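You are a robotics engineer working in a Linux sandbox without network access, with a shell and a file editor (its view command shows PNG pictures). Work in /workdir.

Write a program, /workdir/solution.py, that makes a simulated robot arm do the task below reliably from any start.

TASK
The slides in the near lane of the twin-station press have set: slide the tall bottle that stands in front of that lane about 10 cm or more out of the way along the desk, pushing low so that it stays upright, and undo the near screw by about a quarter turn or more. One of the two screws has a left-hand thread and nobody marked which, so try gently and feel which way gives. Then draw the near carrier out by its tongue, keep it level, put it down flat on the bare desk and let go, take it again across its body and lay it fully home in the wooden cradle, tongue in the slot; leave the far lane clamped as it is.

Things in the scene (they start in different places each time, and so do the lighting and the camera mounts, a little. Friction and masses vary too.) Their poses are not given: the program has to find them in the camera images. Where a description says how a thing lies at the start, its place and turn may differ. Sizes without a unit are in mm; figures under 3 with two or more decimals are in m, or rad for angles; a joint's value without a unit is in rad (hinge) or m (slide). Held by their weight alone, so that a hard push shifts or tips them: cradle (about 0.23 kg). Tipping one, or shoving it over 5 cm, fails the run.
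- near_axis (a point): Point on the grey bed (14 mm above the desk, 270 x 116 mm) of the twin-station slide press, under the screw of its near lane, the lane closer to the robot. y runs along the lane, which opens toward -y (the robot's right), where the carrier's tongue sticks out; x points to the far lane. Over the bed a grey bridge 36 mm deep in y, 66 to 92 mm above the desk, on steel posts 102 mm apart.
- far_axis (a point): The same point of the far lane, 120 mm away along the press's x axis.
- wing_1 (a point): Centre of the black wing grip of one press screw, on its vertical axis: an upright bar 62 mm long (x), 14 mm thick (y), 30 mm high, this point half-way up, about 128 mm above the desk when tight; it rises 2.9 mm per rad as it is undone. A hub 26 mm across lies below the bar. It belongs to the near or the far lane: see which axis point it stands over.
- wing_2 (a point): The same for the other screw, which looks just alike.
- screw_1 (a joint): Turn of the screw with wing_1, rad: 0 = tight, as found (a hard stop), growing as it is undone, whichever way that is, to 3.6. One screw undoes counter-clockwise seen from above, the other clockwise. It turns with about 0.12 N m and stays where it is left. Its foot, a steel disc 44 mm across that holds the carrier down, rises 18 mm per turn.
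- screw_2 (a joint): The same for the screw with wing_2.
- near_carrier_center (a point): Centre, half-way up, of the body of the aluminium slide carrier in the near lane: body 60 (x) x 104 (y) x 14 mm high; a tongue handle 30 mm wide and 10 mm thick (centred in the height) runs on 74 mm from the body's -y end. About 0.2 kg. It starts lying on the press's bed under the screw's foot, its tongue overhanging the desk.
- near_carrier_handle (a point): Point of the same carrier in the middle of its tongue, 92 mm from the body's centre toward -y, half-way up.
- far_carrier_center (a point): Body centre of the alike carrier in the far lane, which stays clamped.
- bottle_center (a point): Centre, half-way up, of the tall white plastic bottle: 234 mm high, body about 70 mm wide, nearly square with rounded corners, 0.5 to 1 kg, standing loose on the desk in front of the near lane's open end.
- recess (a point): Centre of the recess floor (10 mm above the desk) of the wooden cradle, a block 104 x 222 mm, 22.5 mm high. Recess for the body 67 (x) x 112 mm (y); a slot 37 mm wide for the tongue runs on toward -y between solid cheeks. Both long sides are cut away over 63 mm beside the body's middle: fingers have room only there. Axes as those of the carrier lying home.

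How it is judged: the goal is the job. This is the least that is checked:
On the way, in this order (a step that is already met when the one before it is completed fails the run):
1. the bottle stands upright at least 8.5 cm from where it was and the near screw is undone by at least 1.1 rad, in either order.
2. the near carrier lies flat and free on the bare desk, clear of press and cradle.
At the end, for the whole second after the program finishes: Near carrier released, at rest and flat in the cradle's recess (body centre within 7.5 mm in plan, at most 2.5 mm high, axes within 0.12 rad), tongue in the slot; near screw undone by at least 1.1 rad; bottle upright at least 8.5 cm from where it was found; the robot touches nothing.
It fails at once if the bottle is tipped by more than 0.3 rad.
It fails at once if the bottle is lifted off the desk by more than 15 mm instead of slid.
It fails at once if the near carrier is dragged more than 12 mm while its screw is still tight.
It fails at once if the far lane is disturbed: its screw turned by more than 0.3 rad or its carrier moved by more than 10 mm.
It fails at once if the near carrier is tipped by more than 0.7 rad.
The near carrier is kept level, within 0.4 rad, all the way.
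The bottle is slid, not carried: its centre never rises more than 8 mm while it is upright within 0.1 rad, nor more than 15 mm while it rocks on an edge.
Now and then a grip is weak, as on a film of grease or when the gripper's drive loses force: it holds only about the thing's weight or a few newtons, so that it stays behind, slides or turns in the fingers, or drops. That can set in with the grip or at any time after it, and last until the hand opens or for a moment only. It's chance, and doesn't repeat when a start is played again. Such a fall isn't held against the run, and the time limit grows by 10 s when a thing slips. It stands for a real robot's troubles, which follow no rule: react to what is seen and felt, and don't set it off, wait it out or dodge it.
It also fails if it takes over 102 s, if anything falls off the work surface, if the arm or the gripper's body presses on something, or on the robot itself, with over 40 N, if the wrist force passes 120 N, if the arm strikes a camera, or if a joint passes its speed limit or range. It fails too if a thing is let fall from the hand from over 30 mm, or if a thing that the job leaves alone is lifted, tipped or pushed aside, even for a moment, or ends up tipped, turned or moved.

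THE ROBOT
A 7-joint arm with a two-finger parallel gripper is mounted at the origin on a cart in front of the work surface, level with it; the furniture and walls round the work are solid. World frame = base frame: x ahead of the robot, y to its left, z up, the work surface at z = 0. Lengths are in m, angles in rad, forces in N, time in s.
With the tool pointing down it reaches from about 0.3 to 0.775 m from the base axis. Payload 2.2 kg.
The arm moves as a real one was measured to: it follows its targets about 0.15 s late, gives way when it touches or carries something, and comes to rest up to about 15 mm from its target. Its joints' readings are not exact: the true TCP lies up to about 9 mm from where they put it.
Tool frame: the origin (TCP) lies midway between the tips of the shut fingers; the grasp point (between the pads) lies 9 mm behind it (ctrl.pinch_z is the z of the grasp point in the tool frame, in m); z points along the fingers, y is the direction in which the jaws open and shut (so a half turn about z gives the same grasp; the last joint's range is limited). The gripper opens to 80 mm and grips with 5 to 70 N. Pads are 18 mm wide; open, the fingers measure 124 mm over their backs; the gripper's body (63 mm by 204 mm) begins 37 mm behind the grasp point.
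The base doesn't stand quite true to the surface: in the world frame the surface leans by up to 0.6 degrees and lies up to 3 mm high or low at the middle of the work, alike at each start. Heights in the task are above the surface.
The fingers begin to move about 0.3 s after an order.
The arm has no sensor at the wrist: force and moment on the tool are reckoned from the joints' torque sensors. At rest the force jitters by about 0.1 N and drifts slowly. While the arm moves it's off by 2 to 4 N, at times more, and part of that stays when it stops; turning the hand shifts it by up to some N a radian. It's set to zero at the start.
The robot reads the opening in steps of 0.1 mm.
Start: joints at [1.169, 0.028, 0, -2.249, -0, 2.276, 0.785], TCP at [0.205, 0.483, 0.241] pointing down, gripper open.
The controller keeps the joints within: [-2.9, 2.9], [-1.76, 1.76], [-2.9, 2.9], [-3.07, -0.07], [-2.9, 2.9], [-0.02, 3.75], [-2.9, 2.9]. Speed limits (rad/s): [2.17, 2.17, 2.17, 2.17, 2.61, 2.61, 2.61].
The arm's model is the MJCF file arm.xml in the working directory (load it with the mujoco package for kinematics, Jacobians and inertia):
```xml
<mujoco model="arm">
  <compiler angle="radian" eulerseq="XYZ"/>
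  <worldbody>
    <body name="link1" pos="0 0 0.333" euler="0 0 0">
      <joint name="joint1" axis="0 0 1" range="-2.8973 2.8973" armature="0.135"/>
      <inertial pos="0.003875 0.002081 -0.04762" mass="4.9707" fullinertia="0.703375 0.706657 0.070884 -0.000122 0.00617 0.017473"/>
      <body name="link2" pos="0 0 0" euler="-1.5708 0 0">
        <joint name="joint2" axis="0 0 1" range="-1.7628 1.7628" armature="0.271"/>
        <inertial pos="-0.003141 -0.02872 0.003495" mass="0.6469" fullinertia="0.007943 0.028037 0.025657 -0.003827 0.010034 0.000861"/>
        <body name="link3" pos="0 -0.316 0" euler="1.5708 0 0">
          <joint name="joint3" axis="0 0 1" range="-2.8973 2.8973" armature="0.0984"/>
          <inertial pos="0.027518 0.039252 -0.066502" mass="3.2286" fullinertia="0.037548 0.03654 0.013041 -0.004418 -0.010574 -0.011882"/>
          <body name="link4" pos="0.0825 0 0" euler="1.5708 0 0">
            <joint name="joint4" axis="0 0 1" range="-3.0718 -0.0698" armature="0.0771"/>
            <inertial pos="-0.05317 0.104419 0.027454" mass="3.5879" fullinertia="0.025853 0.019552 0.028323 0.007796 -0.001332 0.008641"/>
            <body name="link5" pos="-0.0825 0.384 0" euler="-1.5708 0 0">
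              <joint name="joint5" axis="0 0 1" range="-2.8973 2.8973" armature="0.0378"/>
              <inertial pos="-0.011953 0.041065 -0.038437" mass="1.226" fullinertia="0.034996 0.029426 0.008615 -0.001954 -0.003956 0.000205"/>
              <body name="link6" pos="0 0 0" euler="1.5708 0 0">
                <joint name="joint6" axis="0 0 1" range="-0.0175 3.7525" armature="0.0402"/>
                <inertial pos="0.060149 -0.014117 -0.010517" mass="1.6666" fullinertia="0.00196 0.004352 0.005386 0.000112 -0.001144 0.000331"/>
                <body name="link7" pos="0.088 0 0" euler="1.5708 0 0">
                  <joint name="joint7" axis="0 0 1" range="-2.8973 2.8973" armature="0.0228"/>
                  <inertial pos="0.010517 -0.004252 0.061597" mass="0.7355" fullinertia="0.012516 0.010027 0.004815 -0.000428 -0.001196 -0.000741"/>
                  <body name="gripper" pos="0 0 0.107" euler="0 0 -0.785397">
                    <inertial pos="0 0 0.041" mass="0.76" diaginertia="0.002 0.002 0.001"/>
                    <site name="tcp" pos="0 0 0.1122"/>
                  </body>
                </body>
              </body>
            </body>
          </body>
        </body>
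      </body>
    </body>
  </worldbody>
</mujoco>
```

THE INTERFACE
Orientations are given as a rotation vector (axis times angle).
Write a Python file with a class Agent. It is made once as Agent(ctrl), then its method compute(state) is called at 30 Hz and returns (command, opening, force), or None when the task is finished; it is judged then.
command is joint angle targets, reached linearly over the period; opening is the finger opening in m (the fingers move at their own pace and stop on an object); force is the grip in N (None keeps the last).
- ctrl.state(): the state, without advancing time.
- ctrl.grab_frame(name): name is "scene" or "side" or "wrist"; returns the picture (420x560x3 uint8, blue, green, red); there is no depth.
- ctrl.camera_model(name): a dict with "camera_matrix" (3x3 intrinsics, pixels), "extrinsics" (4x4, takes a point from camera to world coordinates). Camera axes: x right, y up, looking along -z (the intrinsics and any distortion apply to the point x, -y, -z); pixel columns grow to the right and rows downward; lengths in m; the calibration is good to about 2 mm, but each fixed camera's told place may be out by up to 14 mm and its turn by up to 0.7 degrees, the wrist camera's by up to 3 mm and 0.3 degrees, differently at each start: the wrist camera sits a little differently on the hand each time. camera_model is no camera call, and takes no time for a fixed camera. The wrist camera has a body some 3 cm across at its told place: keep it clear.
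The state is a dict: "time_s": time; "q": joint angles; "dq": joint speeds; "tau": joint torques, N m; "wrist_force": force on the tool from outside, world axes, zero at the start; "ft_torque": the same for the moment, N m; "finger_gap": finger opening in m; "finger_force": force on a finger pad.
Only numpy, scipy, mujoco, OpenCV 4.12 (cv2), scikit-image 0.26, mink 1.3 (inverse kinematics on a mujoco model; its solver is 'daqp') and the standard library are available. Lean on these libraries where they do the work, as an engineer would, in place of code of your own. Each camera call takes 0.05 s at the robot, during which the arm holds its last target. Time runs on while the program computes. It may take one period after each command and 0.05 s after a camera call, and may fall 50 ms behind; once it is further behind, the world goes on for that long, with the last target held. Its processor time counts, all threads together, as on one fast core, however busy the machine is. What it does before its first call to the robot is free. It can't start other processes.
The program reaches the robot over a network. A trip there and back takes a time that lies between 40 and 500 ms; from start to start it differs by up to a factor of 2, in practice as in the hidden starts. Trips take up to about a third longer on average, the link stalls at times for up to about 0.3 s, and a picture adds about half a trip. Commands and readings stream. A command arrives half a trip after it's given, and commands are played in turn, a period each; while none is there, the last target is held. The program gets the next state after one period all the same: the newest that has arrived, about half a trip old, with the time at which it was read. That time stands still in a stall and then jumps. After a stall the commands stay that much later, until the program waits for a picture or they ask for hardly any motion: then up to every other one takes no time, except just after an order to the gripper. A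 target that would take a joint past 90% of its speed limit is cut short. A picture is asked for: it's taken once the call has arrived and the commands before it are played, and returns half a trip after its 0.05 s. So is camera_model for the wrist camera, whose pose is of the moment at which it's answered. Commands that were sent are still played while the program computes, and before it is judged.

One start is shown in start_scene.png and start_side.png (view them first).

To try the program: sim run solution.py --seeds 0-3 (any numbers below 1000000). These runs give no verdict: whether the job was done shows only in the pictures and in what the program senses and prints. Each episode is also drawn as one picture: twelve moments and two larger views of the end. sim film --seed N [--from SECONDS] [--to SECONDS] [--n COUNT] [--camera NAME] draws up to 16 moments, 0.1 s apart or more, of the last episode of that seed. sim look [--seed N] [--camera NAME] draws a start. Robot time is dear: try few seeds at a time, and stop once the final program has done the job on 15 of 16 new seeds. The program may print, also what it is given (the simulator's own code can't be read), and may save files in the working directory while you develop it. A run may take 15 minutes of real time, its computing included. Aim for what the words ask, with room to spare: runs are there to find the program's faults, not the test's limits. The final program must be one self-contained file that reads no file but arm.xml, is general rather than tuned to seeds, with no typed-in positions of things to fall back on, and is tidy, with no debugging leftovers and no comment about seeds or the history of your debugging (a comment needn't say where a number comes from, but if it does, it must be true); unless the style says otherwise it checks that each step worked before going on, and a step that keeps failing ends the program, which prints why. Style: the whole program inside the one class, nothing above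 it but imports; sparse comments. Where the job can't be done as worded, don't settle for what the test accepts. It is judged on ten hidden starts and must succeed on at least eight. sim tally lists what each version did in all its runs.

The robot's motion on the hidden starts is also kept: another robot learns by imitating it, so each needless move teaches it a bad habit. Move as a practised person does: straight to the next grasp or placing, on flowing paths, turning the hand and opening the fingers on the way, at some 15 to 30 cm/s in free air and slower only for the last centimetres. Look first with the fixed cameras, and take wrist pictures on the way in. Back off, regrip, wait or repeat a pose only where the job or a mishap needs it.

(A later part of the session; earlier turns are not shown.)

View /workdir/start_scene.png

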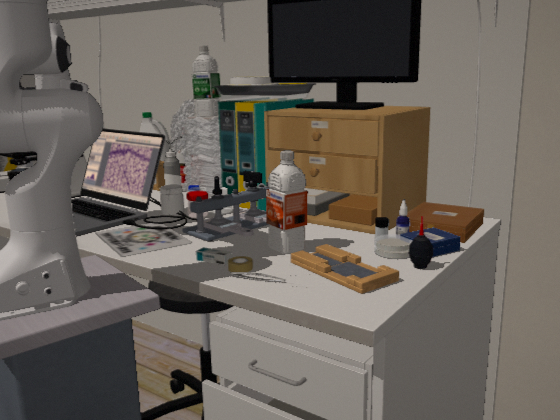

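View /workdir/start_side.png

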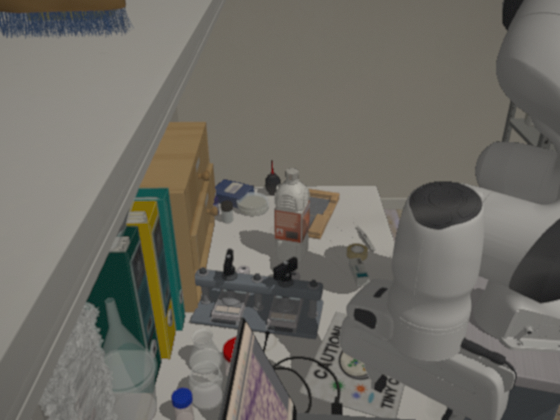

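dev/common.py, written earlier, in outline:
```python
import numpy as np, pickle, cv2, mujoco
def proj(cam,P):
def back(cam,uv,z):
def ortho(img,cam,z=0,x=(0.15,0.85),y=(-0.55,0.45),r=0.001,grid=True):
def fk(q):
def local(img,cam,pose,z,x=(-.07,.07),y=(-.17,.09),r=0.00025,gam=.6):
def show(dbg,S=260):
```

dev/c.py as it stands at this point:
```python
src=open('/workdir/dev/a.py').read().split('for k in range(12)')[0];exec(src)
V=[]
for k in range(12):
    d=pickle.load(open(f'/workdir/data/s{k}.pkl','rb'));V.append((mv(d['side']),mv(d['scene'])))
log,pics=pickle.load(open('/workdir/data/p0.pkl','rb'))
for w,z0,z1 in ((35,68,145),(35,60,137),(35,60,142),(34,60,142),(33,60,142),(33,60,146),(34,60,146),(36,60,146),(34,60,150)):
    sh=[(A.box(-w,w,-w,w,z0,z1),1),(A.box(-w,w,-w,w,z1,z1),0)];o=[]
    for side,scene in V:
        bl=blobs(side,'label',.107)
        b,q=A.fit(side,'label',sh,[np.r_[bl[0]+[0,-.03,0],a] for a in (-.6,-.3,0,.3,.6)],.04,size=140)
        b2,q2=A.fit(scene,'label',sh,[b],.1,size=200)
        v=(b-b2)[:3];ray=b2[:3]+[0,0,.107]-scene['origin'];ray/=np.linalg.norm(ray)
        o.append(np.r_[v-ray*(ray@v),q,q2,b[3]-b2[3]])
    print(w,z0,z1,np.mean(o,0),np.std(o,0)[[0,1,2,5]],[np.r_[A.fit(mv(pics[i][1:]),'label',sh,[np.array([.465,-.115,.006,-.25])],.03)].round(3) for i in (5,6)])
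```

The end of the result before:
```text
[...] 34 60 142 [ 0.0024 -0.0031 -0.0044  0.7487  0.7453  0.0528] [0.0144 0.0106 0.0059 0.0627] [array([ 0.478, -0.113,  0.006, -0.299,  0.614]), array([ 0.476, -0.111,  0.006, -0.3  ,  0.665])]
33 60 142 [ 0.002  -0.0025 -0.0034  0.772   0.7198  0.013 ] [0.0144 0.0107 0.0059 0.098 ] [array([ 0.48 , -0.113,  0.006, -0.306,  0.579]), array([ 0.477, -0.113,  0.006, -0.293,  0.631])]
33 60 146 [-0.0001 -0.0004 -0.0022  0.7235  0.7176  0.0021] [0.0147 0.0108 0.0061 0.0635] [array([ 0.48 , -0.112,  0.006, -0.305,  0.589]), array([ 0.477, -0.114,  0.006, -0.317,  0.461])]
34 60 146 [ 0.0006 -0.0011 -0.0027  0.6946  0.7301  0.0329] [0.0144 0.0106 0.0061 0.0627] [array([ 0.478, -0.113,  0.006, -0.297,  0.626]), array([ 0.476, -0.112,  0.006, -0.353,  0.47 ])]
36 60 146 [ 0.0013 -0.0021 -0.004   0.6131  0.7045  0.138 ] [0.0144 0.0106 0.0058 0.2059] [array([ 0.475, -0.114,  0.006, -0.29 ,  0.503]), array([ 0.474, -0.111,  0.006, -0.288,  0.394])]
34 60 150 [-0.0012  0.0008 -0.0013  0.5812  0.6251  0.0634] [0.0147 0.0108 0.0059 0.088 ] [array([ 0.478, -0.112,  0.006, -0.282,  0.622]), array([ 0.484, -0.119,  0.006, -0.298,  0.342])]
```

```bash
cd /workdir; cat > dev/c.py <<'E'
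from common import *
log,pics=pickle.load(open('/workdir/data/p0.pkl','rb'))
z=lambda a:cv2.resize((255*(a/255.)**.7).astype('u1'),None,fx=5,fy=5,interpolation=cv2.INTER_CUBIC)
tile([z(pics[0][1][100:270,250:420]),z(pics[1][1][140:310,140:310])],2)
E
python dev/c.py
```

View /workdir/pics/a.png

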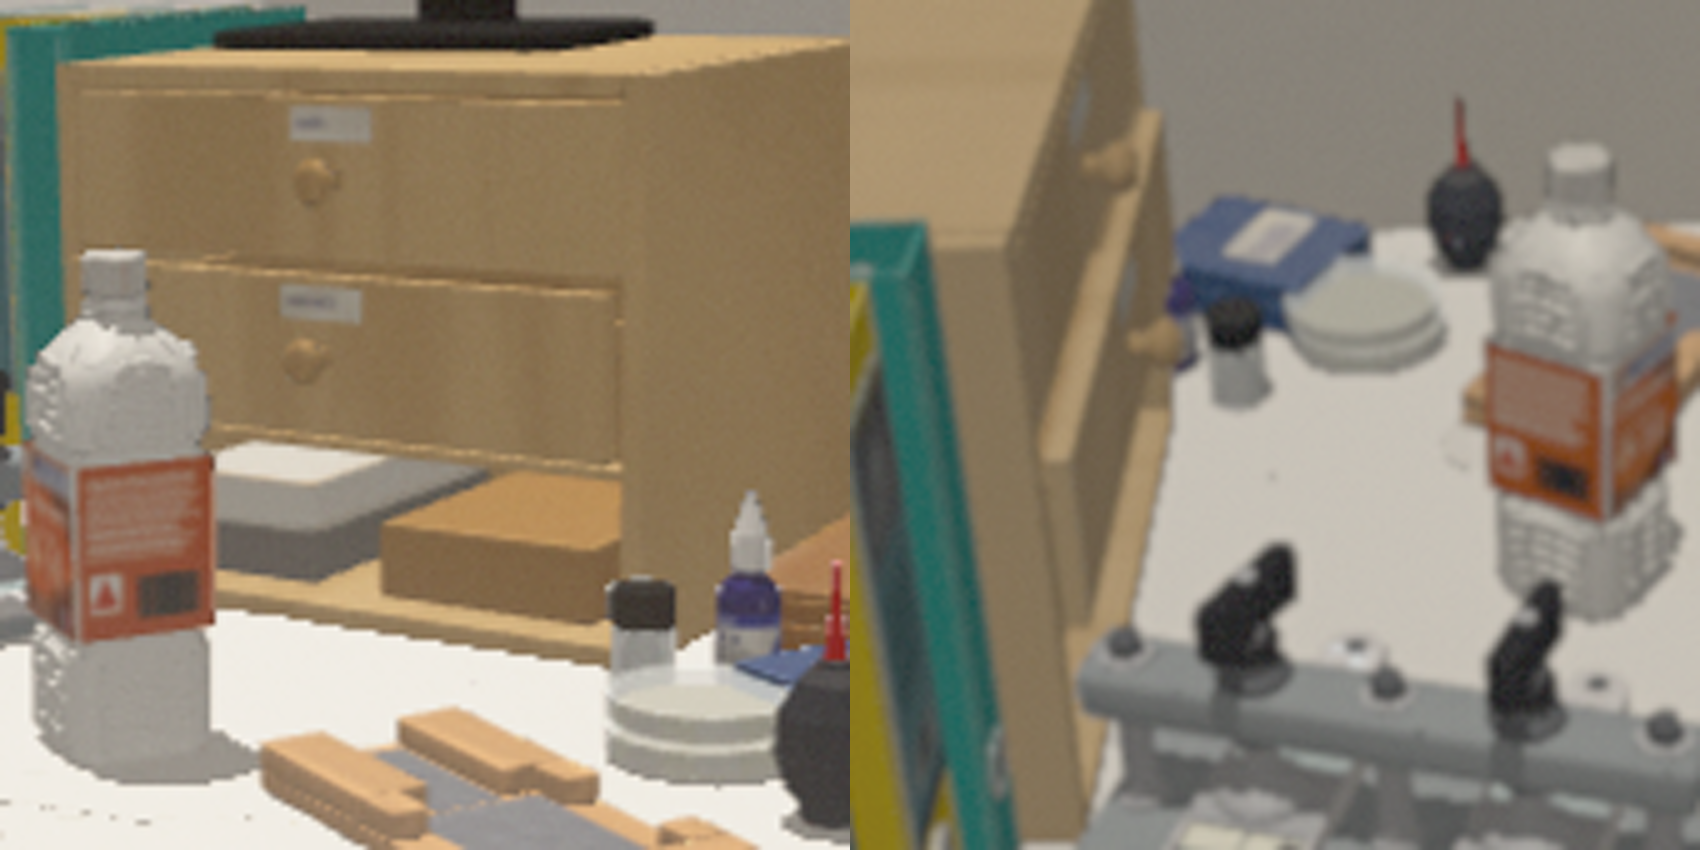

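```bash
cd /workdir; cat > solution.py <<'E'
from collections import deque

import cv2
import mink
import mujoco
import numpy as np
from scipy.optimize import minimize
from scipy.spatial.transform import Rotation


class Agent:
    """Clears the near lane of the slide press and lays its carrier in the cradle.

    A thing's pose is (x, y, z of what it stands on, yaw). The hand's pose is (x, y, z, yaw, lean):
    yaw is the side the wrist camera is on, lean tips the fingers away from the robot's base.
    """

    PERIOD = 1 / 30
    FAST, NEAR = 0.2, 0.09
    PUSH = 0.125
    TURN = 1.7
    TONGUE_GRIP, BODY_GRIP = 0.086, 0.013

    class Failed(Exception):
        pass

    def __init__(self, ctrl):
        cv2.setNumThreads(1)
        self.ctrl = ctrl
        model = mujoco.MjModel.from_xml_path("arm.xml")
        self.planned, self.measured = mink.Configuration(model), mink.Configuration(model)
        self.reach = mink.FrameTask("tcp", "site", position_cost=1.0, orientation_cost=0.3)
        self.elbow = mink.PostureTask(model, cost=[0, 0, 0.01, 0, 0.01, 0, 0])
        self.elbow.set_target(np.zeros(7))
        self.limits = [mink.ConfigurationLimit(model, min_distance_from_limits=0.05)]
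        self.ranges = model.jnt_range.T + [[0.02], [-0.02]]
        self.trail = deque(maxlen=16)
        self.trim = np.zeros(7)
        self.opening, self.grip = 0.08, 40.0
        self.build_shapes()
        self.steps = self.job()

    def compute(self, state):
        self.state = state
        try:
            return next(self.steps, None)
        except self.Failed as reason:
            print(f"Stopped: {reason}")
            return None

    def require(self, condition, reason):
        if not condition:
            raise self.Failed(reason)

    # The job

    def job(self):
        self.planned.update(self.state["q"])
        self.trail.extend([self.planned.q] * self.trail.maxlen)
        self.pose = np.zeros(5)
        self.pose = self.hand()
        self.survey()
        yield from self.slide_bottle()
        yield from self.undo_screw()
        yield from self.draw_carrier()
        yield from self.cradle_carrier()

    def survey(self):
        wrist = self.ctrl.camera_model("wrist")
        self.wrist_matrix = wrist["camera_matrix"]
        self.wrist_mount = np.linalg.inv(self.tool()) @ wrist["extrinsics"]
        side, scene = self.look("side"), self.look("scene")

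        found = [self.fit(side, "label", self.turned(spot, -0.6, 0.7, 0.3), 0.06, size=160)
                 for spot in self.patches(side, "label", 0.105)]
        self.bottle = self.best(found, 0.35, "the bottle")
        behind = self.bottle + [0, 0.22, 0, 0]
        self.press = self.best([self.fit(side, "press", self.turned(behind, -0.4, 0.41, 0.08), 0.1)], 0.25, "the press")
        wing = self.fit(side, "wing", self.turned(self.press, 0, np.pi, 0.2), 0.012, size=100)[0]
        self.wing = np.r_[self.press[:3], wing[3] % np.pi]

        # The bottle's label ties the scene camera to the side camera.
        label = self.best([self.fit(scene, "label", [self.bottle], 0.1, size=200)], 0.35, "the bottle")
        self.bottle_in_scene = label
        ray = label[:3] + [0, 0, 0.105] - scene["origin"]
        shift = (self.bottle - label)[:3]
        scene["origin"] += shift - ray * (ray @ shift) / (ray @ ray)
        found = [self.fit(scene, "cradle", self.turned(spot, 0, 2 * np.pi, 0.15), 0.02)
                 for spot in self.patches(scene, "wood", 0.015)]
        self.cradle = self.best(found, 0.45, "the cradle")

    def slide_bottle(self):
        ahead = self.heading(self.push_angle())
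        above = np.r_[self.bottle[:2] - 0.1 * ahead, 0.2, np.pi + self.push_angle(), 0.3]
        self.opening = 0.032
        yield from self.move((above, self.FAST), bow=[0.02, 0, 0.03])
        view = yield from self.glance()
        seen = self.best([self.fit(view, "label", self.turned(self.bottle, -0.6, 0.7, 0.3), 0.05)], 0.3, "the bottle")
        for thing in (self.press, self.wing, self.cradle):
            thing[:2] += (seen - self.bottle)[:2]
        self.bottle = seen
        cradle, match = self.fit(view, "cradle", [self.cradle], 0.04)
        if match > 0.5:
            self.cradle = cradle

        angle = self.push_angle()
        ahead = self.heading(angle)
        skew = self.wrap(seen[3] - angle, np.pi / 2)
        face = seen[:2] - 0.043 * ahead - 0.012 * np.sin(2 * skew) * self.heading(angle + np.pi / 2)

        def pushing(travel, height=0.035):
            spot = face + travel * ahead
            # As much lean as the sixth joint allows keeps the gripper's body off the bottle.
            return np.r_[spot, height, np.pi + angle, min(1.2 * np.hypot(*spot) - 0.08, 0.58)]

        def blocked():
            return np.linalg.norm(self.state["wrist_force"] - free) > 22

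        free = self.state["wrist_force"]
        stopped = yield from self.move((pushing(-0.03), 0.15), (pushing(self.PUSH), 0.065), blend=0.25, until=blocked)
        if stopped:
            self.relax()
        yield from self.pause(0.2)
        self.bottle[:2] += self.PUSH * ahead

    def push_angle(self):
        """The direction, across the lane and away from the robot, that takes the bottle past the cradle."""
        corners = self.place(self.cradle, [(x, y, 0) for x in (-0.052, 0, 0.052) for y in (-0.144, 0.078)])[:, :2]
        for angle in np.arange(-0.1, 0.31, 0.04):
            path = self.bottle[:2] + np.linspace(0.04, self.PUSH, 8)[:, None] * self.heading(angle)
            if np.linalg.norm(path[:, None] - corners, axis=2).min() > 0.06:
                break
        return angle

    def check_bottle(self):
        start = self.bottle_in_scene
        guess = start + np.r_[self.PUSH * self.heading(self.press[3]), 0, 0]
        found = self.fit(self.look("scene"), "label", self.turned(guess, -0.6, 0.7, 0.4), 0.13, size=220)
        moved = (self.best([found], 0.3, "the bottle upright after the push") - start)[:2]
        self.require(np.linalg.norm(moved) > 0.09, "the bottle did not slide out of the way")
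        return moved

    def undo_screw(self):
        def above():
            return np.r_[self.wing[:2], 0.195, self.wing[3], 0]

        back = self.pose + np.r_[0.09 * self.heading(self.pose[3]), 0.175, 0, -0.2]
        self.opening = 0.055
        yield from self.move((back, self.FAST), (above(), self.FAST))
        way, known, tight = 1, False, None
        for attempt in range(5):
            view = yield from self.glance()
            starts = [self.wing + [0, 0, 0, turn] for turn in (-0.5, -0.25, 0, 0.25, 0.5)]
            self.wing = self.best([self.fit(view, "wing", starts, 0.025, size=220)], 0.35, "the near screw's wing")
            if attempt == 0:
                self.check_bottle()
                self.press[:2], tight = self.wing[:2], self.wing[3]
            yield from self.move((self.wing_grip(self.wing[3] - tight, tight), self.NEAR))
            if (yield from self.close(0.014, 45)):
                for _ in range(0 if known else 2):
                    known = yield from self.screw_gives(way)
                    if known:
                        break
                    way = -way
                if known:
                    yield from self.move((self.wing_grip(way * self.TURN, tight), self.NEAR), spin=0.9, track=False,
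                                         until=lambda: not self.holds(0.014) or abs(self.twist()) > 0.9)
                    yield from self.pause(0.25, track=False)
            held, undone = self.holds(0.014), self.hand()[3] - tight
            self.wing[2:] = 0.0029 * abs(undone), tight + undone
            yield from self.release(0.055)
            if held and abs(undone) > self.TURN - 0.2:
                return
            yield from self.move((above(), self.FAST))
        raise self.Failed("the near screw would not come undone")

    def wing_grip(self, turn, tight):
        return np.r_[self.press[:2], 0.123 + 0.0029 * abs(turn), tight + turn, 0]

    def twist(self):
        return self.state["tau"][6] - self.idle_twist

    def screw_gives(self, way):
        start = self.hand()[3]
        self.pose[3] = start
        for _ in range(75):
            turned = way * (self.hand()[3] - start)
            if way * self.twist() < -0.35 or not self.holds(0.014):
                return False
            if turned > 0.1:
                return True
            lead = way * (self.pose[3] - start) - turned
            self.pose[3] += way * np.clip(0.06 + max(turned, 0) - lead, 0, 0.008)
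            yield self.command(track=False)
        return False

    def draw_carrier(self):
        lift = np.r_[self.pose[:2], 0.18, self.pose[3:]]
        self.opening = 0.06
        yield from self.move((lift, self.FAST), (self.over(self.press, self.TONGUE_GRIP, 0.145), self.FAST), blend=0.3)
        view = yield from self.glance()
        self.press = self.best([self.fit(view, "lanes", [self.press], 0.015, free_height=True, size=360)], 0.2, "the lanes")
        self.carrier = self.find_tongue(view, self.press + [0, 0, 0.014, 0], 0.012)
        spot = self.parking_spot()
        for _ in range(4):
            drawn = -self.local(self.press, self.carrier[:3])[1]
            # Once its centre of mass is past the bed's edge, the carrier rests on the tip of its tongue.
            grasp = self.over(self.carrier, self.TONGUE_GRIP, 0)
            grasp[2] = self.press[2] + (0.012 if drawn < 0.03 else 0.003)
            yield from self.descend(grasp)
            if (yield from self.close(0.03, 60)):
                self.relax()
                rise = self.pose[2] - self.press[2] + 0.001
                out = self.over(self.press, self.TONGUE_GRIP + max(0.1, drawn), rise)
                lost = yield from self.move((out, self.NEAR), (self.over(spot, self.TONGUE_GRIP, rise), 0.06), blend=0.6,
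                                            until=lambda: not self.holds(0.03))
                if not lost:
                    yield from self.set_down(self.pose[2] - 0.015)
            yield from self.release(0.08)
            here = np.r_[self.pose[:2], self.press[2:]]
            yield from self.move((self.over(here, -0.045, 0.085), self.FAST), bow=[0, 0, 0.015])
            view = yield from self.glance()
            expected = np.r_[self.place(here, [0, self.TONGUE_GRIP, 0]), here[3]]
            self.carrier, match = self.fit(view, "carrier", [expected], 0.04)
            if match > 0.3 and self.local(self.press, self.carrier[:3])[1] < -0.125:
                return
            self.carrier = self.find_tongue(view, (expected + self.press) / 2, 0.08)
        raise self.Failed("the carrier keeps slipping from the fingers in its lane")

    def find_tongue(self, view, guess, margin):
        return self.best([self.fit(view, "hole", [guess], margin, free_yaw=False, size=200)], 0.5, "the carrier's tongue")

    def parking_spot(self):
        """Bare desk between the press and the cradle, with room for the gripper beside the bottle."""
        corners = self.place(self.cradle, [(x, y, 0) for x in (-0.052, 0.052) for y in (-0.144, 0.078)])
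        room = -self.local(self.press, corners)[:, 1].max() - 0.058 - 0.178
        aside = np.clip(self.local(self.press, self.bottle[:3])[0] - 0.175, -0.03, 0)
        return np.r_[self.place(self.press, [aside, -0.11 - np.clip(room / 2, 0.022, 0.035), 0]), self.press[3]]

    def cradle_carrier(self):
        def dropped():
            return not self.holds(0.06)

        for _ in range(4):
            yield from self.descend(self.over(self.carrier, self.BODY_GRIP, 0.004))
            if (yield from self.close(0.06, 60)):
                self.relax()
                self.cradle[2] = self.press[2]
                lift = np.r_[self.pose[:2], self.press[2] + 0.05, self.pose[3:]]
                before = self.over(self.cradle, self.BODY_GRIP + 0.045, 0.047)
                if not (yield from self.move((lift, self.NEAR), (before, self.FAST), bow=self.detour(lift, before), until=dropped)):
                    yield from self.insert(dropped)
            yield from self.release(0.08)
            here = np.r_[self.pose[:2], self.cradle[2] + 0.01, self.pose[3] + np.pi / 2]
            yield from self.move((self.over(here, 0, 0.05), self.FAST), (self.over(here, 0.035, 0.11), self.FAST), blend=0.6)
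            view = yield from self.glance()
            expected = np.r_[self.place(here, [0, self.BODY_GRIP, 0]), here[3]]
            self.carrier = self.best([self.fit(view, "carrier", [expected], 0.04, free_height=True)], 0.3, "the carrier")
            self.cradle = self.fit(view, "cradle", [self.cradle], 0.02, free_height=True)[0]
            return
        raise self.Failed("the carrier would not go home in the cradle")

    def detour(self, start, end):
        """How far to bow the path toward the robot for the swinging tongue to miss the bottle."""
        share = np.linspace(0.25, 0.75, 11)[:, None]
        for bow in np.arange(0, 0.07, 0.005):
            path = start[:2] + share * (end - start)[:2] - 4 * share * (1 - share) * [bow, 0]
            if np.linalg.norm(path - self.bottle[:2], axis=1).min() > 0.185:
                break
        return [-bow, 0, 0]

    def insert(self, dropped):
        view = yield from self.glance()
        hand = self.hand()
        held = np.r_[hand[:2], hand[2] - 0.004, hand[3] + np.pi / 2]
        held[:3] = self.place(held, [0, self.BODY_GRIP, 0])
        self.hide(view, held, self.carrier_outline)
        self.cradle = self.best([self.fit(view, "cradle", [self.cradle], 0.03, free_height=True, size=360)], 0.4, "the cradle")
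        yield from self.move((self.over(self.cradle, self.BODY_GRIP, 0.033), self.NEAR), until=dropped)
        yield from self.settle(0.001, 1.5)
        yield from self.set_down(self.cradle[2] + 0.014)

    # Hand and arm

    def tool(self):
        self.measured.update(self.state["q"])
        return self.measured.get_transform_frame_to_world("tcp", "site").as_matrix()

    def hand(self):
        tool = self.tool()
        yaw = self.pose[3] + self.wrap(np.arctan2(tool[1, 0], tool[0, 0]) - self.pose[3])
        return np.r_[tool[:3, 3], yaw, self.pose[4]]

    def over(self, thing, along, height):
        """The hand across a thing's x axis, with the wrist camera on its -y side."""
        return np.r_[self.place(thing, [0, -along, height]), self.wrap(thing[3] - np.pi / 2), 0]

    def solve(self):
        x, y, _, yaw, lean = self.pose
        turn = Rotation.from_rotvec(lean * np.array([y, -x, 0]) / np.hypot(x, y)) * Rotation.from_euler("ZX", [yaw, np.pi])
        self.reach.set_target(mink.SE3.from_rotation_and_translation(mink.SO3.from_matrix(turn.as_matrix()), self.pose[:3]))
        for _ in range(3):
            step = mink.solve_ik(self.planned, [self.reach, self.elbow], 1.0, "daqp", damping=1e-6, limits=self.limits)
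            self.planned.integrate_inplace(step, 1.0)
        return self.planned.q

    def command(self, track=True):
        """Joint targets for self.pose, with a trim that integrates away sag and friction."""
        self.trail.append(self.solve())
        if track:
            errors = np.array(self.trail)[:10] - self.state["q"]
            error = errors[np.argmin(np.linalg.norm(errors, axis=1))]
            calm = 1 / (1 + (np.abs(errors[-1] - errors[0]) / 0.06) ** 2)
            rate = np.clip(1.5 * error, -0.03, 0.03) + np.clip(5 * error, -0.008, 0.008)
            self.trim = np.clip(self.trim + calm * rate * self.PERIOD, -0.05, 0.05)
        return np.clip(self.trail[-1] + self.trim, *self.ranges), self.opening, self.grip

    def move(self, *legs, blend=0.5, bow=(0, 0, 0), spin=1.3, until=None, track=True):
        """Flows through (pose, mean speed) legs, the last one bowed; True if `until` cut it short."""
        origin = last = self.pose.copy()
        plan, end, previous = [], 0.0, 0.0
        for goal, speed in legs:
            change = goal - last
            distance = np.linalg.norm(change[:3])
            wrist = change[3] - np.arctan2(goal[1], goal[0]) + np.arctan2(last[1], last[0])
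            duration = max(distance / speed, 2 * np.sqrt(distance), abs(wrist) / spin, 0.2)
            begin = end - blend * min(previous, duration)
            plan.append((begin, duration, change))
            last, end, previous = goal, begin + duration, duration
        for time in np.arange(1, np.ceil(end / self.PERIOD) + 1) * self.PERIOD:
            if until and until():
                return True
            self.pose = origin.copy()
            for begin, duration, change in plan:
                phase = np.clip((time - begin) / duration, 0, 1)
                share = phase ** 2 * (3 - 2 * phase)
                self.pose += share * change
            self.pose[:3] += 4 * share * (1 - share) * np.array(bow)
            yield self.command(track)
        return False

    def pause(self, seconds, track=True):
        for _ in range(round(seconds / self.PERIOD)):
            yield self.command(track)

    def settle(self, tolerance, seconds):
        for _ in range(round(seconds / self.PERIOD)):
            if np.linalg.norm((self.hand() - self.pose) * [1, 1, 0.4, 0.08, 0]) < tolerance:
                return
            yield self.command()

    def relax(self):
        self.pose = self.hand()

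    def descend(self, goal):
        lined_up = goal + [0, 0, 0.025, 0, 0]
        yield from self.move((lined_up, 0.15), (goal, 0.05))
        yield from self.settle(0.003, 0.8)

    def set_down(self, height):
        """Lowers the hand until what it holds bears on something, expected at about this height."""
        free = self.state["wrist_force"][2]
        goal = np.r_[self.pose[:2], height - 0.012, self.pose[3:]]
        yield from self.move((goal, 0.022), track=False, until=lambda: self.state["wrist_force"][2] - free > 4)
        yield from self.pause(0.1, track=False)

    def holds(self, width):
        return abs(self.state["finger_gap"] - width) < 0.004

    def close(self, width, force):
        self.idle_twist = self.state["tau"][6]
        self.opening, self.grip = 0.0, force
        start = self.state["finger_gap"]
        gap, since = start, self.state["time_s"]
        for _ in range(75):
            yield self.command(track=gap > start - 0.002)
            if abs(self.state["finger_gap"] - gap) > 0.0003:
                gap, since = self.state["finger_gap"], self.state["time_s"]
            elif gap < start - 0.003 and self.state["time_s"] - since > 0.12:
                break
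        return self.holds(width)

    def release(self, opening):
        clear = min(self.state["finger_gap"] + 0.012, opening - 0.003)
        self.opening = opening
        yield from self.move((self.hand(), self.NEAR), track=False)
        for _ in range(60):
            if self.state["finger_gap"] > clear:
                return
            yield self.command(track=False)
        raise self.Failed("the gripper does not open")

    # Geometry

    @staticmethod
    def wrap(angle, period=2 * np.pi):
        return (angle + period / 2) % period - period / 2

    @staticmethod
    def heading(angle):
        return np.array([np.cos(angle), np.sin(angle)])

    @staticmethod
    def place(pose, points):
        c, s = np.cos(pose[3]), np.sin(pose[3])
        return np.asarray(points) @ np.array([[c, s, 0], [-s, c, 0], [0, 0, 1]]) + pose[:3]

    def local(self, pose, points):
        return self.place(np.array([0, 0, 0, -pose[3]]), points - pose[:3])

    @staticmethod
    def turned(spot, first, last, step):
        return [np.r_[spot[:3], yaw] for yaw in np.arange(first, last, step)]

    def build_shapes(self):
        """Each shape is an image feature and convex parts (sizes in mm) with their shades, in painting order."""
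        def box(x0, x1, y0, y1, z0, z1):
            return np.array([(x, y, z) for x in (x0, x1) for y in (y0, y1) for z in (z0, z1)]) / 1000

        def disc(radius, x, y, z0, z1):
            rim = (x, y) + radius * self.heading(np.arange(12) * np.pi / 6).T
            return np.array([(*point, z) for point in rim for z in (z0, z1)]) / 1000

        bar = np.vstack([box(-31, 31, -4, 4, 116, 140), box(-28, 28, -7, 7, 116, 140), box(-28, 28, -4, 4, 113, 143)])
        bed = [(box(-75, 195, -58, 58, 0, 14), 0.7)] + [(box(x - 30, x + 30, -52, 52, 14, 28), 0.2) for x in (0, 120)]
        bridge = [(box(-75, 195, -18, 18, 66, 92), 1)] + [(disc(7, x, 0, 93, 100), 2.5) for x in (-60, 60, 180)]
        hubs = [(disc(13, x, 0, 93, 125), 2) for x in (0, 120)]
        tongues = [(box(x - 15, x + 15, -126, -52, 16, 26), 0) for x in (0, 120)]
        holes = [(disc(5, x, -114.5, 26, 26), 4) for x in (0, 120)]
        floor = [(box(-52, 52, -144, 78, 0, 10), 1), (box(-32.5, 32.5, -50.5, 50.5, 10, 10), 0), (box(-17, 17, -137, -53, 10, 10), 0)]
        walls = [(box(side * x, side * 52, y0, y1, 10, 22), 1) for side in (-1, 1)
                 for x, y0, y1 in ((18.5, -144, -56), (33.5, -56, -31.5), (33.5, 31.5, 56), (0, 56, 78))]
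        hole = (disc(5, 0, -114.5, 12, 12), 3)
        self.shapes = {
            "label": ("label", [(box(-33.5, 33.5, -33.5, 33.5, 64, 146), 1), (box(-33.5, 33.5, -33.5, 33.5, 146, 146), 0)]),
            "wing": ("dark", [(bar, 1), (disc(13, 0, 0, 101, 113), 1)]),
            "press": ("dark", bed + bridge + hubs),
            "lanes": ("dark", bed + tongues + holes + bridge),
            "cradle": ("wood", floor + walls),
            "hole": ("dark", [hole]),
            "carrier": ("dark", [(box(-26, 26, -40, 18, 14, 14), 1), hole]),
        }
        self.carrier_outline = [box(-33, 33, -55, 55, 0, 15), box(-18, 18, -129, -52, 2, 12)]

    # Vision

    def glance(self):
        for _ in range(30):
            if np.abs(self.state["dq"]).max() < 0.06 and np.abs(self.state["q"] - self.trail[-1]).max() < 0.05:
                break
            yield self.command()
        return self.look("wrist")

    def look(self, camera):
        image = self.ctrl.grab_frame(camera)
        self.state = self.ctrl.state()
        if camera == "wrist":
            matrix, pose = self.wrist_matrix, self.tool() @ self.wrist_mount
        else:
            model = self.ctrl.camera_model(camera)
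            matrix, pose = model["camera_matrix"], model["extrinsics"]
        # Balancing on the warmer greys keeps shaded surfaces from passing for wood or label.
        pixels = image[::4, ::4].reshape(-1, 3) + 1.0
        tints = pixels / pixels[:, 1:2]
        tints = tints[(np.ptp(tints, axis=1) < 0.33) & (pixels[:, 1] > 30)]
        white = np.median(tints[tints[:, 2] >= np.median(tints[:, 2])], axis=0) * np.percentile(pixels[:, 1], 90)
        view = {"colour": image / white.astype(np.float32), "valid": np.ones(image.shape[:2], np.float32),
                "origin": pose[:3, 3].copy(), "lens": matrix @ np.diag([1, -1, -1]) @ pose[:3, :3].T}
        if camera == "wrist":
            between = np.abs(np.arange(image.shape[1]) - matrix[0, 2]) < matrix[0, 0] * (self.state["finger_gap"] / 2 - 0.004) / 0.115
            view["valid"][325:, ~between] = 0
        return view

    def hide(self, view, pose, parts):
        for part in parts:
            cv2.fillConvexPoly(view["valid"], cv2.convexHull(self.project(view, self.place(pose, part)).astype(np.int32)), 0)

    @staticmethod
    def project(view, points):
        rays = (points - view["origin"]) @ view["lens"].T
        return rays[..., :2] / np.maximum(rays[..., 2:], 0.01)

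    @staticmethod
    def unproject(view, pixel, height):
        ray = np.linalg.solve(view["lens"], [*pixel, 1])
        return view["origin"] + ray * (height - view["origin"][2]) / ray[2]

    @staticmethod
    def feature(colour, kind):
        blue, green, red = cv2.split(colour)
        if kind == "dark":
            return -np.log((blue + green + red) / 3 + 0.1)
        warmth = (red - blue) / (red + 0.15)
        redness = (red - green) / np.maximum(red - blue, 0.03)
        if kind == "wood":
            return 0.4 * np.clip(np.minimum((warmth - 0.1) / 0.2, (0.75 - redness) / 0.1), 0, 1)
        label = np.clip(np.minimum((warmth - 0.08) / 0.1, (redness - 0.62) / 0.1), 0, 1)
        return 0.4 * cv2.morphologyEx(label, cv2.MORPH_CLOSE, np.ones((5, 5)))

    def patches(self, view, kind, height):
        """Places within the arm's reach under hand-sized patches of a colour."""
        _, _, stats, centres = cv2.connectedComponentsWithStats((self.feature(view["colour"], kind) > 0.2).astype(np.uint8))
        focal = np.sqrt(abs(np.linalg.det(view["lens"])))
        for area, centre in zip(stats[1:, cv2.CC_STAT_AREA], centres[1:]):
            if area > 200:
                point = self.unproject(view, centre, height)
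                width = np.sqrt(area) * view["lens"][2] @ (point - view["origin"]) / focal
                if 0.04 < width < 0.15 and point[0] > 0 and 0.3 < np.hypot(*point[:2]) < 0.8:
                    yield np.r_[point[:2], 0]

    def best(self, found, least, name):
        pose, match = max(found, key=lambda item: item[1], default=(None, 0))
        self.require(match > least, f"cannot see {name}")
        return pose

    def fit(self, view, name, starts, margin, free_height=False, free_yaw=True, size=280):
        """The pose at which a shape's painted edges best agree with the picture's, and that agreement (at most 1)."""
        kind, shape = self.shapes[name]
        points = np.vstack([part for part, _ in shape])
        ends = np.cumsum([0] + [len(part) for part, _ in shape])
        around = np.vstack([self.place(start, points) for start in starts])[:, None]
        pixels = self.project(view, around + margin * np.array([(1, 1, 0), (1, -1, 0), (-1, 1, 0), (-1, -1, 0)]))
        limit = np.array(view["valid"].shape[::-1])
        low = np.clip(pixels.min((0, 1)), 0, limit - 16).astype(int)
        high = np.clip(pixels.max((0, 1)), low + 16, limit).astype(int)
        window = np.s_[low[1]:high[1], low[0]:high[0]]
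        zoom = size / max(high - low)
        down, right = np.gradient(cv2.GaussianBlur(self.feature(view["colour"][window], kind), (0, 0), 0.6))
        normals = np.dstack([right, down]) / np.sqrt(right ** 2 + down ** 2 + 0.05 ** 2)[..., None]
        valid = np.pad(cv2.resize(view["valid"][window], None, fx=zoom, fy=zoom)[2:-2, 2:-2], 2)
        normals = cv2.resize(normals, None, fx=zoom, fy=zoom) * valid[..., None]

        # By the divergence theorem, summing this over a painted shape scores its edges.
        def flux(blur):
            smooth = cv2.GaussianBlur(normals, (0, 0), blur) * valid[..., None]
            return -np.gradient(smooth[..., 0], axis=1) - np.gradient(smooth[..., 1], axis=0)

        def paint(pose):
            canvas = np.zeros(valid.shape, np.float32)
            corners = (((self.project(view, self.place(pose, points)) - low + 0.5) * zoom - 0.5) * 16).astype(np.int32)
            for (_, shade), first, last in zip(shape, ends, ends[1:]):
                cv2.fillConvexPoly(canvas, cv2.convexHull(corners[first:last]), shade, shift=4)
            return canvas

        def slide(start):
            canvas = paint(start)
            x, y, width, height = cv2.boundingRect((canvas != 0).astype(np.uint8))
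            if not width:
                return -np.inf, start
            _, score, _, corner = cv2.minMaxLoc(cv2.matchTemplate(padded, canvas[y:y + height, x:x + width], cv2.TM_CCORR))
            centre = self.place(start, points.mean(0))
            moved = self.unproject(view, self.project(view, centre) + (np.array(corner) - border - (x, y)) / zoom, centre[2])
            return score, start + np.r_[moved - centre, 0]

        coarse, border = flux(3.5), size // 10
        padded = np.pad(coarse, border)
        pose = slide(max(map(slide, starts), key=lambda item: item[0])[1])[1]
        extent = np.ptp(points, axis=0).max()
        basis = np.diag(0.025 * np.array([extent, extent, extent, 3]))[[True, True, free_height, free_yaw]]
        simplex = np.vstack([np.zeros(len(basis)), np.eye(len(basis))])
        for field, scale in ((coarse, 1), (flux(1.2), -0.4)):
            options = {"initial_simplex": simplex * scale, "xatol": 0.06 * abs(scale), "fatol": np.inf, "maxfev": 120}
            result = minimize(lambda step: -np.einsum("ij,ij", paint(pose + step @ basis), field), simplex[0],
                              method="Nelder-Mead", options=options)
            pose = pose + result.x @ basis
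        down, right = np.gradient(cv2.GaussianBlur(paint(pose), (0, 0), 0.7))
        agreement = (right * normals[..., 0] + down * normals[..., 1]).sum()
        return pose, agreement / max((np.hypot(right, down) * valid).sum(), 80)
E
cat > dev/tail.py <<'E'


import pickle, os, time
Base=Agent
class Rec:
    def __init__(s,c,o): s.c=c;s.o=o
    def grab_frame(s,n):
        s.o.last=[n,s.c.grab_frame(n)];return s.o.last[1]
    def camera_model(s,n):
        m=s.c.camera_model(n);s.o.models[n]=m;return m
    def state(s): return s.c.state()
class Agent(Base):
    def __init__(s,c):
        s.log=[];s.pics=[];s.fits=[];s.models={};s.ev=[]
        super().__init__(Rec(c,s))
    def say(s,*a): s.ev.append(f"{s.state['time_s']:.1f} "+' '.join(str(np.round(x,4).tolist()) if isinstance(x,(np.ndarray,float,np.floating)) else str(x) for x in a))
    def look(s,n):
        v=super().look(n);v['k']=len(s.pics);s.pics.append(s.last+[s.state,s.pose.copy()]);return v
    def fit(s,v,name,starts,*a,**k):
        t=time.process_time();r=super().fit(v,name,starts,*a,**k)
        s.fits.append((v['k'],v['origin'].copy(),name,np.array(starts),a,k,r[0].copy(),r[1],np.packbits(v['valid']>0)))
        s.say('fit',v['k'],name,r[0],'d',(r[0]-starts[len(starts)//2]),'q',round(float(r[1]),2),'cpu',round(time.process_time()-t,2));return r
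    def check_bottle(s):
        r=super().check_bottle();s.say('bottle moved',r);return r
    def close(s,w,f):
        r=yield from super().close(w,f);s.say('close',w,r,s.state['finger_gap'],'err',s.hand()-s.pose);return r
    def release(s,*a):
        s.say('release',s.hand(),'err',s.hand()-s.pose,s.state['finger_gap']);yield from super().release(*a)
    def screw_gives(s,w):
        r=yield from super().screw_gives(w);s.say('gives',w,r);return r
    def compute(s,st):
        try: r=super().compute(st)
        except Exception:
            import traceback;print(traceback.format_exc());r=None
        if r is None:
            k=0
            while True:
                try: f=open(f'/workdir/data/r{k}.pkl','xb');break
                except FileExistsError: k+=1
            pickle.dump(dict(log=s.log,pics=s.pics,fits=s.fits,models=s.models,mount=s.wrist_mount,ev=s.ev),f);f.close()
            print('saved r',k)
        else:
            g=s.steps;n=[]
            while g is not None: n.append(g.gi_code.co_name);g=g.gi_yieldfrom
            s.log.append((st,r,s.pose.copy(),s.hand(),s.trim.copy(),'/'.join(dict.fromkeys(n[1:]))))
        return r
E
cat > dev/run.sh <<'E'
#!/bin/bash
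cd /workdir; cat solution.py dev/tail.py $2 > dev/logged.py; sim run dev/logged.py --seeds $1
E
cat > dev/rep.py <<'E'
from common import *
import sys,os
os.chdir('/workdir');sys.path.insert(0,'/workdir')
from solution import Agent
load=lambda k:pickle.load(open(f'/workdir/data/r{k}.pkl','rb'))
class Fake:
    def grab_frame(s,n): return s.p[1]
    def state(s): return s.p[2]
    def camera_model(s,n): return s.d['models'][n]
F=Fake();A=Agent(F)
def view(d,i):
    F.d=d;F.p=d['pics'][i];A.wrist_matrix=d['models']['wrist']['camera_matrix'];A.wrist_mount=d['mount'];A.pose=F.p[3].copy();return A.look(F.p[0])
def overlay(im,v,name,pose,col=(0,255,0)):
    c=np.zeros(im.shape[:2],'f4')
    for part,sh in A.shapes[name][1]: cv2.fillConvexPoly(c,cv2.convexHull((A.project(v,A.place(pose,part))*16).astype('i4')),sh,shift=4)
    im[c>cv2.erode(c,cv2.getStructuringElement(1,(3,3)))]=col
def drawn(d):
    ims=[(255*(p[1]/255.)**.7).astype('u1') for p in d['pics']]
    for k,o,name,st,a,kw,pose,q,_ in d['fits']:
        v=view(d,k);v['origin']=o;overlay(ims[k],v,name,pose,(0,0,255) if name in('carrier','hole') else (0,255,0))
    return ims
if __name__=='__main__':
    d=load(sys.argv[1]);print('\n'.join(d['ev']))
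    tile([im for im,p in zip(drawn(d),d['pics']) if p[0]=='wrist'] or drawn(d),3)
    if len(sys.argv)>2:
        t0,t1,n=map(float,sys.argv[2:5])
        for st,r,p,h,tr,name in [l for l in d['log'] if t0<=l[0]['time_s']<=t1][::int(n)]:
            print(f"{st['time_s']:.2f}",name[-22:],h[:4].round(3),'e',((h-p)[:4]*1000).round(1),'F',st['wrist_force'].round(1),'t7 %.2f gap %.1f ff %.0f'%(st['tau'][6],st['finger_gap']*1000,st['finger_force']))
E
chmod +x dev/run.sh
cat > dev/dry.py <<'E'
# kinematic dry run: ideal arm, fits return their guess; checks code paths, IK, joint speed and range
from common import *
import sys,os,collections
os.chdir('/workdir');sys.path.insert(0,'/workdir')
from solution import Agent
for k in range(12):
    d=pickle.load(open(f'data/s{k}.pkl','rb'));st=dict(d['st'])
    class C:
        def grab_frame(s,n): return d[n][0]
        def camera_model(s,n): return d[n][1]
        def state(s): return st
    class B(Agent):
        def fit(s,v,n,starts,*a,**kw):
            return super().fit(v,n,starts,*a,**kw) if st['time_s']==0 else (starts[len(starts)//2].copy(),1)
        def close(s,w,f): s.w=w;return (yield from super().close(w,f))
        def screw_gives(s,w):
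            yield s.command();return w==(-1)**k
    a=B(C());Q=[];err=0
    while (r:=a.compute(st)) is not None:
        st=dict(st,q=a.trail[-1],time_s=st['time_s']+1/30,finger_gap=r[1] or a.w);Q.append(st['q']);err=max(err,np.linalg.norm(fk(st['q'])[:3,3]-a.pose[:3]))
    Q=np.array(Q);print(k,round(st['time_s'],1),round(err,4),Q.min(0).round(2),Q.max(0).round(2),(abs(np.diff(Q,axis=0)).max(0)*30).round(1))
E
python dev/dry.py
```

```text
0 27.3 0.0 [-0.56 -0.59 -0.   -2.97 -0.    2.28 -2.42] [ 1.17  0.66  0.   -2.03  0.    3.66  2.51] [0.8 1.2 0.  0.5 0.  1.3 2. ]
1 24.7 0.0 [-0.62 -0.51 -0.   -2.89 -0.    2.28 -2.43] [ 1.17  0.71  0.   -1.94  0.    3.65  2.35] [0.8 1.1 0.  0.5 0.  1.2 2. ]
2 27.3 0.0 [-0.51 -0.58 -0.   -2.95 -0.    2.28 -2.44] [ 1.17  0.64  0.   -2.07  0.    3.66  2.51] [0.8 1.2 0.  0.5 0.  1.2 2. ]
3 25.3 0.0015 [-0.56 -0.59 -0.46 -2.91 -0.29  2.28 -2.85] [ 1.17  0.68  0.1  -1.99 -0.    3.66  2.33] [7.2 1.1 7.3 0.5 1.  1.2 2. ]
4 27.6 0.0 [-0.62 -0.57 -0.   -2.94 -0.    2.28 -2.45] [ 1.17  0.63  0.   -2.12  0.    3.66  2.51] [0.8 1.2 0.  0.5 0.  1.2 2. ]
5 25.1 0.0 [-0.57 -0.55 -0.   -2.93 -0.    2.28 -2.42] [ 1.17  0.71  0.   -1.93  0.    3.66  2.5 ] [0.8 1.2 0.  0.5 0.  1.2 2. ]
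6 27.6 0.0 [-0.6  -0.6  -0.   -2.95 -0.    2.28 -2.54] [ 1.17  0.68  0.   -1.98  0.    3.66  2.42] [0.8 1.1 0.  0.5 0.  1.2 2. ]
7 25.0 0.0 [-0.53 -0.57 -0.   -2.95 -0.    2.28 -2.41] [ 1.17  0.66  0.   -2.04  0.    3.66  2.53] [0.8 1.2 0.  0.5 0.  1.2 2. ]
8 27.6 0.0 [-0.6  -0.57 -0.   -2.92 -0.    2.28 -2.5 ] [ 1.17  0.64  0.   -2.11  0.    3.66  2.35] [0.8 1.1 0.  0.5 0.  1.2 2. ]
9 25.1 0.0 [-0.47 -0.51 -0.   -2.87 -0.    2.28 -2.74] [ 1.17  0.65  0.   -2.12  0.    3.65  2.36] [0.8 1.1 0.  0.5 0.  1.3 2. ]
10 27.6 0.0 [-0.58 -0.57 -0.   -2.93 -0.    2.28 -2.49] [ 1.17  0.64  0.   -2.14  0.    3.66  2.5 ] [0.8 1.1 0.  0.5 0.  1.2 2. ]
11 25.4 0.0 [-0.67 -0.59 -0.   -2.94 -0.    2.28 -2.51] [ 1.17  0.75  0.   -1.84  0.    3.66  2.47] [0.8 1.1 0.  0.5 0.  1.2 2. ]
```

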